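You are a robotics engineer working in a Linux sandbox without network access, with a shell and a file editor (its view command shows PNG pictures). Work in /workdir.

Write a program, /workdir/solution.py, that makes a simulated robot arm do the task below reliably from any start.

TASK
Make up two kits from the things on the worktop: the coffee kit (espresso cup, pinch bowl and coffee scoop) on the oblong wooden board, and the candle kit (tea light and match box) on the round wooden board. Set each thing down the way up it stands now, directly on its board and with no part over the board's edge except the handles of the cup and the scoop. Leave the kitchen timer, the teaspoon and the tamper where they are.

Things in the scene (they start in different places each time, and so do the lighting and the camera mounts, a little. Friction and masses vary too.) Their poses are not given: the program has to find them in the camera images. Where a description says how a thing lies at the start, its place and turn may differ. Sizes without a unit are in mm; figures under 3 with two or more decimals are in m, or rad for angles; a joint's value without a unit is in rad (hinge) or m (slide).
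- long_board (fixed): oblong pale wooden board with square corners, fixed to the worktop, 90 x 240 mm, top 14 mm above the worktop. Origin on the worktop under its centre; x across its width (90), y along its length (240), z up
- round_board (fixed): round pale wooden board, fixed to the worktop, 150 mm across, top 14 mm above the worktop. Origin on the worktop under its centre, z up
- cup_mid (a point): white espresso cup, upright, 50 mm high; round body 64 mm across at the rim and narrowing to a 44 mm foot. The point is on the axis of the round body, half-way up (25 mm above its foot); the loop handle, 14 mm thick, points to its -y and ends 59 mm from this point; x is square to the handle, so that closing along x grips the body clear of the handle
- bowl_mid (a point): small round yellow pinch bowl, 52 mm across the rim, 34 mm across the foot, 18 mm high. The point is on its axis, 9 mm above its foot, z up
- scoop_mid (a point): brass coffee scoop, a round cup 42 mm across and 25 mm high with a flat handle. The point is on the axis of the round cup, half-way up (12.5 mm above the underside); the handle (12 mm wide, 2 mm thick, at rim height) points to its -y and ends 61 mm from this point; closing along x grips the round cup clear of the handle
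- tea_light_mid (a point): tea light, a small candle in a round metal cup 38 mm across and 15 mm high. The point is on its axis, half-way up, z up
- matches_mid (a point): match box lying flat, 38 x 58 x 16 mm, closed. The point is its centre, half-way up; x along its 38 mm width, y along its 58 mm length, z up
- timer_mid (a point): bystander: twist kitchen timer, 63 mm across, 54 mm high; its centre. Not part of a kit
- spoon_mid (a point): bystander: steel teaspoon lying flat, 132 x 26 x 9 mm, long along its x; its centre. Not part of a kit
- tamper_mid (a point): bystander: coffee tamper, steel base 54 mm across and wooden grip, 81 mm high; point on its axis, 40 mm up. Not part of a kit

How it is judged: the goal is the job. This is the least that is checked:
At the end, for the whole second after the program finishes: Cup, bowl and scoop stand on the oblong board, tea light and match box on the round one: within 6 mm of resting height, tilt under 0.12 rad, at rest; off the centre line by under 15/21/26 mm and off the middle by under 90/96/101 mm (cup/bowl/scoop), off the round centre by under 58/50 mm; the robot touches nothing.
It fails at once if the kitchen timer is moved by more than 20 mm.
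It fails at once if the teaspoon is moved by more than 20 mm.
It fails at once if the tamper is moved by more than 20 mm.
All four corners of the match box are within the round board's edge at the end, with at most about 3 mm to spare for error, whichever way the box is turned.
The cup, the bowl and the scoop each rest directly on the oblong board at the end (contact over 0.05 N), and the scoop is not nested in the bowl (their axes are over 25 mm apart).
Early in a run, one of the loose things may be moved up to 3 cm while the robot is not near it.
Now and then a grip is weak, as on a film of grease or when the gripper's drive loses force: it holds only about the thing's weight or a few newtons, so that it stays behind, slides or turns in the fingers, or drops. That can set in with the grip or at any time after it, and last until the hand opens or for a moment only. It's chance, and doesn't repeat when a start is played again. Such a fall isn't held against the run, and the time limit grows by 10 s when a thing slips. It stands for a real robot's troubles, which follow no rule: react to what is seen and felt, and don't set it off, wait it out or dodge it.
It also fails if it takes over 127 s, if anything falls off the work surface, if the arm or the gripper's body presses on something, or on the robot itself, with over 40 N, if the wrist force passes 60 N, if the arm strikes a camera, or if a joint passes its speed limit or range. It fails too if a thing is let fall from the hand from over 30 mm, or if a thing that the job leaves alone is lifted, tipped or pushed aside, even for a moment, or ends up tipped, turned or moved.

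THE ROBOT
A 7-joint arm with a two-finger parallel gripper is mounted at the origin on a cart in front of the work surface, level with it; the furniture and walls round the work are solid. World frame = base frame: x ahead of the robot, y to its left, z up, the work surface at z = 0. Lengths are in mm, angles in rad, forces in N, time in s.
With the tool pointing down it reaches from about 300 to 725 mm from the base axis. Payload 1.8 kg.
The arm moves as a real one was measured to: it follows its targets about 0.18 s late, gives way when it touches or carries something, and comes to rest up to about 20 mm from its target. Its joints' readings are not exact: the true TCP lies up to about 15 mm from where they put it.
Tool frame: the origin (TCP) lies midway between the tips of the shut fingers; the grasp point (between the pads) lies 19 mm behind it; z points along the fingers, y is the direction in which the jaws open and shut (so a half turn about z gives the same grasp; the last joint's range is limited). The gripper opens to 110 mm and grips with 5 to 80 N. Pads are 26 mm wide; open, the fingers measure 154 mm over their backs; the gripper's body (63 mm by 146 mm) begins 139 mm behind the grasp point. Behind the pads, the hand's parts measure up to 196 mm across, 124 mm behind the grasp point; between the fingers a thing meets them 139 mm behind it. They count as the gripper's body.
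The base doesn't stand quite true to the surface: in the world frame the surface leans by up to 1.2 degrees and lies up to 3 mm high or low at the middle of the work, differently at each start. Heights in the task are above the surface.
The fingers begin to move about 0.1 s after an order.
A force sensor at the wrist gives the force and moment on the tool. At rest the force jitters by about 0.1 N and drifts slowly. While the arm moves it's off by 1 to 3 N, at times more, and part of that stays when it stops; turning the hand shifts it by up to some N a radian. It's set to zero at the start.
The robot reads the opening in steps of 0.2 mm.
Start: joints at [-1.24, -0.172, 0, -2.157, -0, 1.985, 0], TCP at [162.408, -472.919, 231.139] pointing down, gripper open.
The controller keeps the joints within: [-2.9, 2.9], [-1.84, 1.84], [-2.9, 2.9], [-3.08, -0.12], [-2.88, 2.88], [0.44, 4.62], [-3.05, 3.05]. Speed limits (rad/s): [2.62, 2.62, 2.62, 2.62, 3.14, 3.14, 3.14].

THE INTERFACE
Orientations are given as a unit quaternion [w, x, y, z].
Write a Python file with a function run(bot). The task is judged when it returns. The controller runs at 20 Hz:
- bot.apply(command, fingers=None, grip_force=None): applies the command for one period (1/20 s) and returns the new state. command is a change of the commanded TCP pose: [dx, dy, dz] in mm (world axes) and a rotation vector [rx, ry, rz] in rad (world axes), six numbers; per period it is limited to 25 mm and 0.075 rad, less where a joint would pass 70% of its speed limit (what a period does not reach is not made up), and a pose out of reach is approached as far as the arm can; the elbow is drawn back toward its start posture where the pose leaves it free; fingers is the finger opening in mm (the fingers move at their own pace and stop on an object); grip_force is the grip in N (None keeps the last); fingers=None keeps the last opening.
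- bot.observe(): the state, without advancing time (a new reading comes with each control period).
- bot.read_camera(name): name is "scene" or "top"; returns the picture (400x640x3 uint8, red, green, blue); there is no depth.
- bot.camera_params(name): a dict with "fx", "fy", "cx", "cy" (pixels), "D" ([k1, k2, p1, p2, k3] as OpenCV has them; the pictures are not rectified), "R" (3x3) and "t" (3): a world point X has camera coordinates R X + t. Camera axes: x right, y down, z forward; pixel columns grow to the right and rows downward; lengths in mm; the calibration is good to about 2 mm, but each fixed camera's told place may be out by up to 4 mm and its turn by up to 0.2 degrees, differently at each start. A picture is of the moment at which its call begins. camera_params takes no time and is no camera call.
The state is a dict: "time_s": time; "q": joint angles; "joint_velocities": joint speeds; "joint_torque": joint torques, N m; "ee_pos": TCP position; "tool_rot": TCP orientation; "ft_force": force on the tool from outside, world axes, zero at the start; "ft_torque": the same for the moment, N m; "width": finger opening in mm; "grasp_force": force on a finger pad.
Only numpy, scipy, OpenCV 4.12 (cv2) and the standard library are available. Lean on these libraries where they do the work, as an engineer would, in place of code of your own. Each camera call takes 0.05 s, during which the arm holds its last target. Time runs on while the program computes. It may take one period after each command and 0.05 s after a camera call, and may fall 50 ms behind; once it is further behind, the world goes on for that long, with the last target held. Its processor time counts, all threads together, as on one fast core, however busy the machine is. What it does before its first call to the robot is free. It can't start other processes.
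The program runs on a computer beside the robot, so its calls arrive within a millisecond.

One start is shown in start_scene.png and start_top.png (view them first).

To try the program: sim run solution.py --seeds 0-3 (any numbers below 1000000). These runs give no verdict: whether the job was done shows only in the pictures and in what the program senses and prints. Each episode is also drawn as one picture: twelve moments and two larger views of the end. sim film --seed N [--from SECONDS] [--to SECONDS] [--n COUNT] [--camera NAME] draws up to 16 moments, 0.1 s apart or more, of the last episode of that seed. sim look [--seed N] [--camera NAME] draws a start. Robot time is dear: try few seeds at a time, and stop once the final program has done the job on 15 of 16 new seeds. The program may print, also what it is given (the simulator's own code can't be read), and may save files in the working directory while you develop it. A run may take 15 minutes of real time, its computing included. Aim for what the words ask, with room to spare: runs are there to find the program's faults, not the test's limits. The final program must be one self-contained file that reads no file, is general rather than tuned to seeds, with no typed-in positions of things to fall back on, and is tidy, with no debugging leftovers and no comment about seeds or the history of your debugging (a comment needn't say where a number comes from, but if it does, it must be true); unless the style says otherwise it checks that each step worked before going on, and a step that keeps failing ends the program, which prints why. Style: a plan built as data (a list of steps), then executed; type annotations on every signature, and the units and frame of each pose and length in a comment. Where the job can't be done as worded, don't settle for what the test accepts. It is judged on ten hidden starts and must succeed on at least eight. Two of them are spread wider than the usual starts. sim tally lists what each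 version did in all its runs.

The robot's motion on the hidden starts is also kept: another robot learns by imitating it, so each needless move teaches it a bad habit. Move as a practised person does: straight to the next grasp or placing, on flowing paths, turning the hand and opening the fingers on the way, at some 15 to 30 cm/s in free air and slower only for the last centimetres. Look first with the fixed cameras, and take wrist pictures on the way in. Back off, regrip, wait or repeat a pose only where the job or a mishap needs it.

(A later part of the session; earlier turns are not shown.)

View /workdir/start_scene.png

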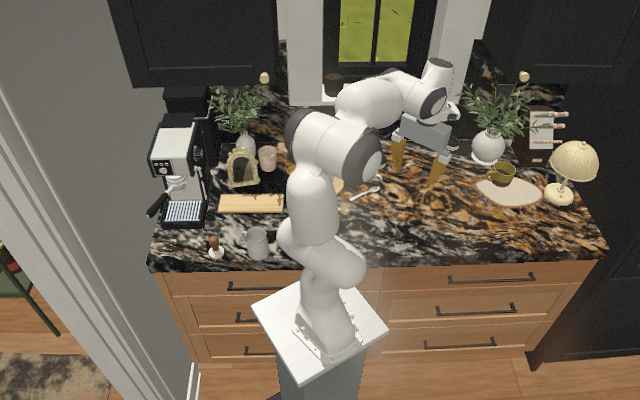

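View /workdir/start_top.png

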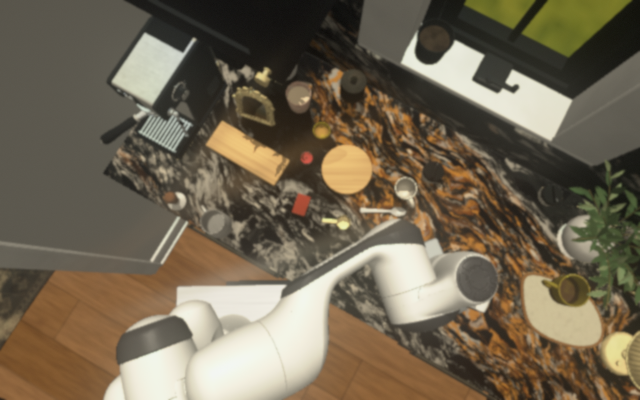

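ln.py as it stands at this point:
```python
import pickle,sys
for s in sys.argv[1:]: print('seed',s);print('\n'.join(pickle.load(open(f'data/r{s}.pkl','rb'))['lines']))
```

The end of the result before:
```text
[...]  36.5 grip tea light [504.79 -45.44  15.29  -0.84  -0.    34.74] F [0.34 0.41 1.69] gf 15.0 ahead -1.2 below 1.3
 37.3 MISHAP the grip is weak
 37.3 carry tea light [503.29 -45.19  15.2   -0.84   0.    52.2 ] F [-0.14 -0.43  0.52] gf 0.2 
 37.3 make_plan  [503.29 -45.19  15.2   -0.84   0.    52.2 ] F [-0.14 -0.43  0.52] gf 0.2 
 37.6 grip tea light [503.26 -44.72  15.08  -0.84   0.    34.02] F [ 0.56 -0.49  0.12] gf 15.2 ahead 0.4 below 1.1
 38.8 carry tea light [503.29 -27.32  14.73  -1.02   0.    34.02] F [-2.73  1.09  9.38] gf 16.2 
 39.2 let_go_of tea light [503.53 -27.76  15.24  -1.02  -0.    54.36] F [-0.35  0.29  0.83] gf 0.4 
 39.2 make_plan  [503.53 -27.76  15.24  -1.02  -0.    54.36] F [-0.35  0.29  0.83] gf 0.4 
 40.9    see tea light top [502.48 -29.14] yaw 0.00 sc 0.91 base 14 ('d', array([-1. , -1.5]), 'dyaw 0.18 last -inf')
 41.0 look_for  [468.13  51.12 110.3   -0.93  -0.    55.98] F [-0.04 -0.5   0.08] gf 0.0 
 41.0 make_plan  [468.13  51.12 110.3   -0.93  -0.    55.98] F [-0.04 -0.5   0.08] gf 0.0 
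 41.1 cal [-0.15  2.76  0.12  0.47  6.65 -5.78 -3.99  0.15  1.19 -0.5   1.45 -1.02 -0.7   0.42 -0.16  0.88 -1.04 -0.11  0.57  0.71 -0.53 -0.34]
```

View /workdir/m.png

```bash
cd /workdir && python3 ln.py 100 | grep -n -e tea -e reach_for; sim film --seed 105 --from 6.8 --to 12.6 --n 16 --camera top; cat pl.py | head -30
```

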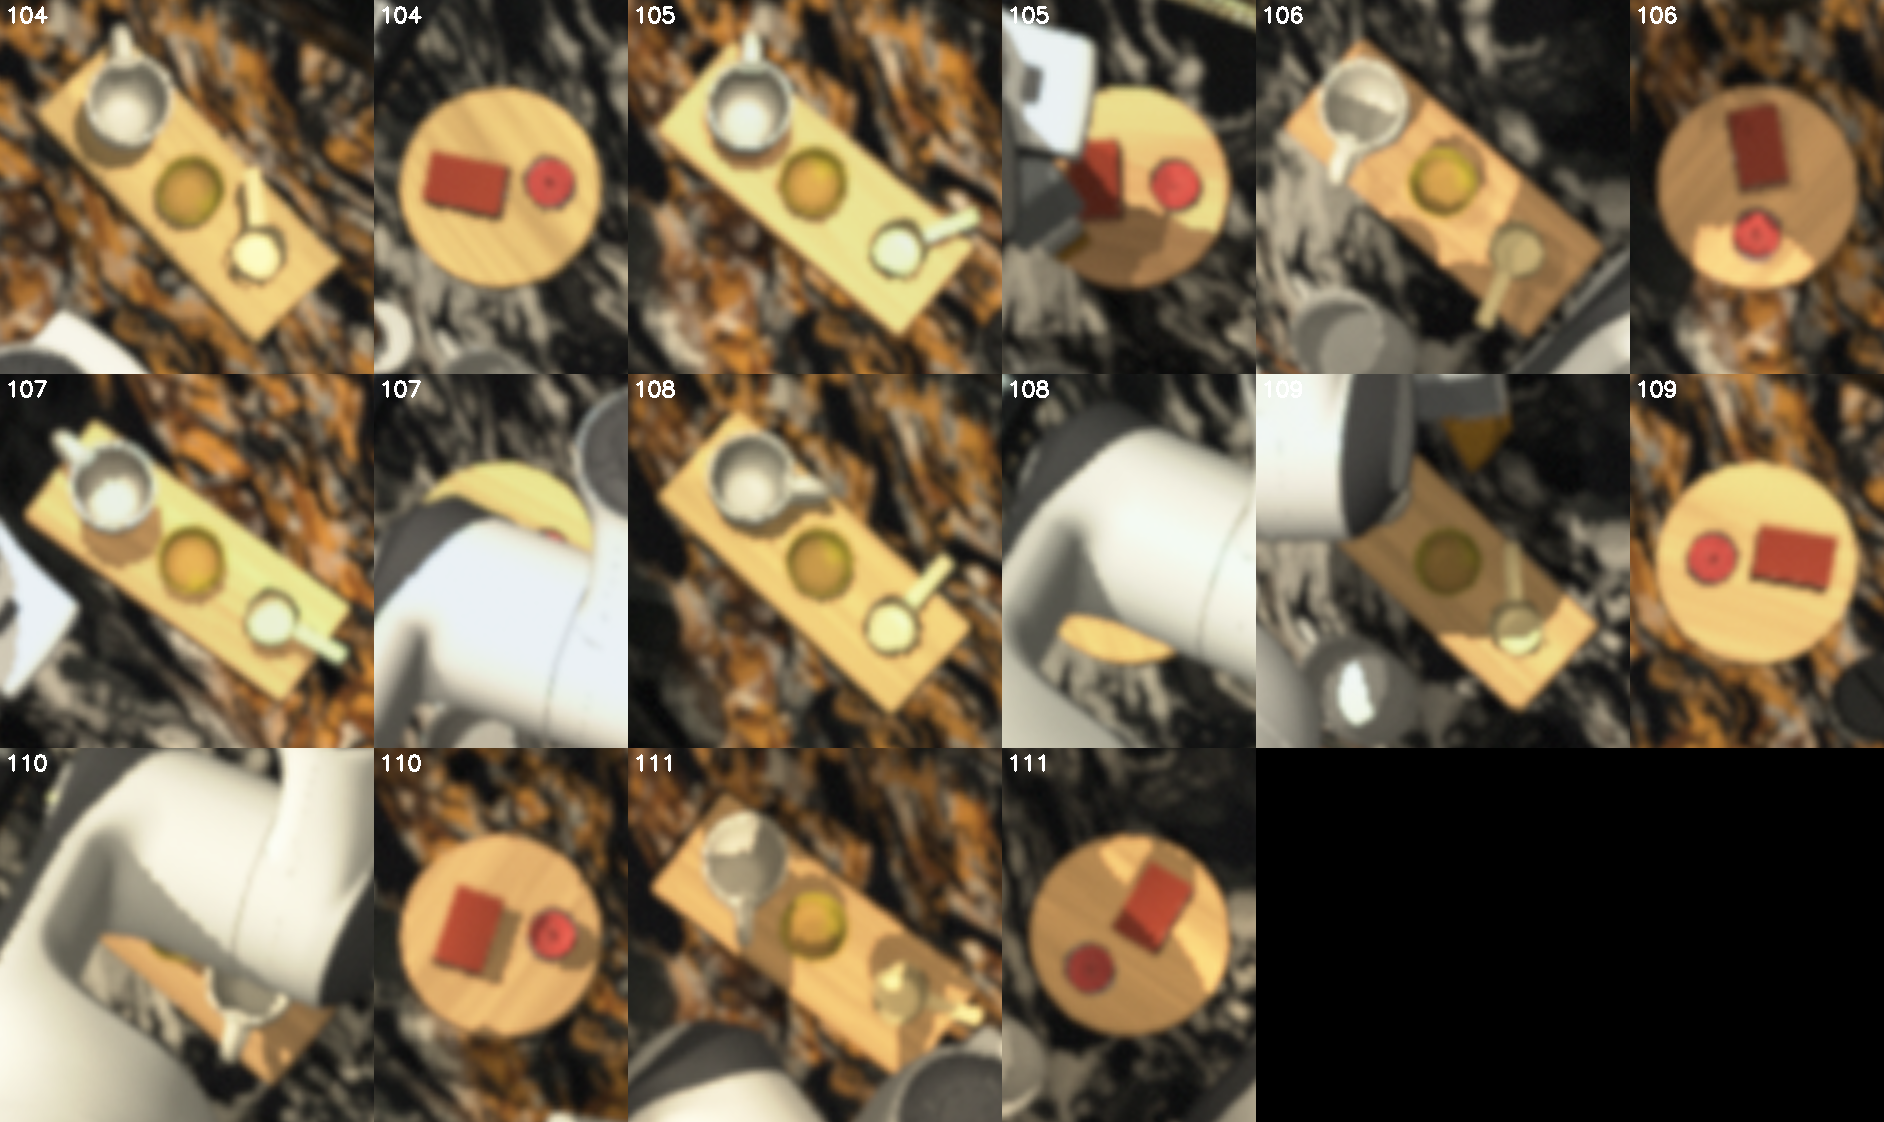

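```text
4:  0.2    see tea light top [ 484.56 -520.75] yaw 0.00 sc 0.85 base 0 
10:  0.6    see teaspoon scene [ 319.98 -436.77] yaw 1.45 sc 0.76 base 0 
12:  3.9 reach_for tea light [ 484.46 -521.31   -0.05   -1.21   -0.     68.04] F [-0.35  1.02  4.03] gf 2.5 ahead 0.0 below 1.5
13:  4.4 grip tea light [ 484.57 -522.08    0.42   -1.21   -0.     33.66] F [-0.56  0.05  1.13] gf 14.8 ahead -1.2 below 0.4
14:  7.8 carry tea light [475.74 -69.05  14.31  -1.1    0.    33.66] F [-1.63 -0.88  5.42] gf 15.0 
16:  8.3    see teaspoon top [ 317.53 -435.65] yaw 1.40 sc 0.82 base 0 ('d', array([-2.45,  1.12]), 'dyaw -0.05 last -inf')
17:  8.3 let_go_of tea light [475.96 -68.01  14.67  -1.1    0.    54.36] F [-0.25 -0.06  0.19] gf 0.0 
19: 11.2 reach_for match box [ 434.51 -272.48   -0.11    0.32   -0.     68.04] F [-1.01  1.54  8.12] gf 5.1 ahead 0.0 below 1.5
23: 16.9 reach_for bowl [ 470.22 -176.81    1.59    1.28    0.15   82.08] F [-0.79  0.15  1.01] gf 0.8 ahead 1.9 below 3.4
27: 22.3 reach_for cup [ 302.53 -281.44   21.55    0.77    0.     93.96] F [ 0.12 -0.42 -0.57] gf 0.0 ahead 0.0 below 22.0
29: 23.0    see tea light top [463.52 -66.05] yaw 0.00 sc 0.92 base 14 ('d', array([-11.65,   1.88]), 'dyaw -0.11 last -inf')
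34: 27.6 reach_for scoop [ 385.44 -354.33    1.74   -0.51   -0.15   72.  ] F [-3.3   1.32  9.2 ] gf 4.9 ahead -3.0 below 3.4
picture: /workdir/pics/part_0_105.png
import sys
from u import *
d=pickle.load(open(f'data/r{sys.argv[1]}.pkl','rb'));a,b=map(float,sys.argv[2:4])
L=[l for l in d['log'] if a<=l[0]['time_s']<=b];t=np.array([l[0]['time_s'] for l in L]);X=(t-a)/(b-a)*1800
def panel(Y,sc,g,name,off=0):
    im=np.full((300,1800,3),255,np.uint8)
    for v in np.arange(-10,11)*g: cv2.line(im,(0,int(150+off-v*sc)),(1800,int(150+off-v*sc)),(210,210,210) if v else (0,0,0))
    for s in range(int(a),int(b)+1): x=int((s-a)/(b-a)*1800);cv2.line(im,(x,0),(x,300),(220,220,220));cv2.putText(im,str(s),(x,295),0,.4,(0,0,0))
    for y,c in zip(np.array(Y).T,[(0,0,255),(0,160,0),(255,0,0)]): cv2.polylines(im,[np.c_[X,150+off-y*sc].astype(np.int32)],False,c)
    cv2.putText(im,name+' grid %g'%g,(5,15),0,.6,(0,0,0));return im
P=np.array([l[0]['ee_pos'] for l in L]);V=np.gradient(P,t,axis=0)
cv2.imwrite('m.png',np.vstack([panel([l[4][:3] for l in L],10,5,'err'),panel([l[4][3:] for l in L],3000,.02,'rot'),panel(V,.45,100,'vel'),panel([[l[3][2],l[0]['width'],l[0]['grasp_force']] for l in L],2.5,20,'z,width,gf',130),panel([l[0]['ft_force'] for l in L],6,5,'F',50)]))
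```

View /workdir/pics/part_0_105.png

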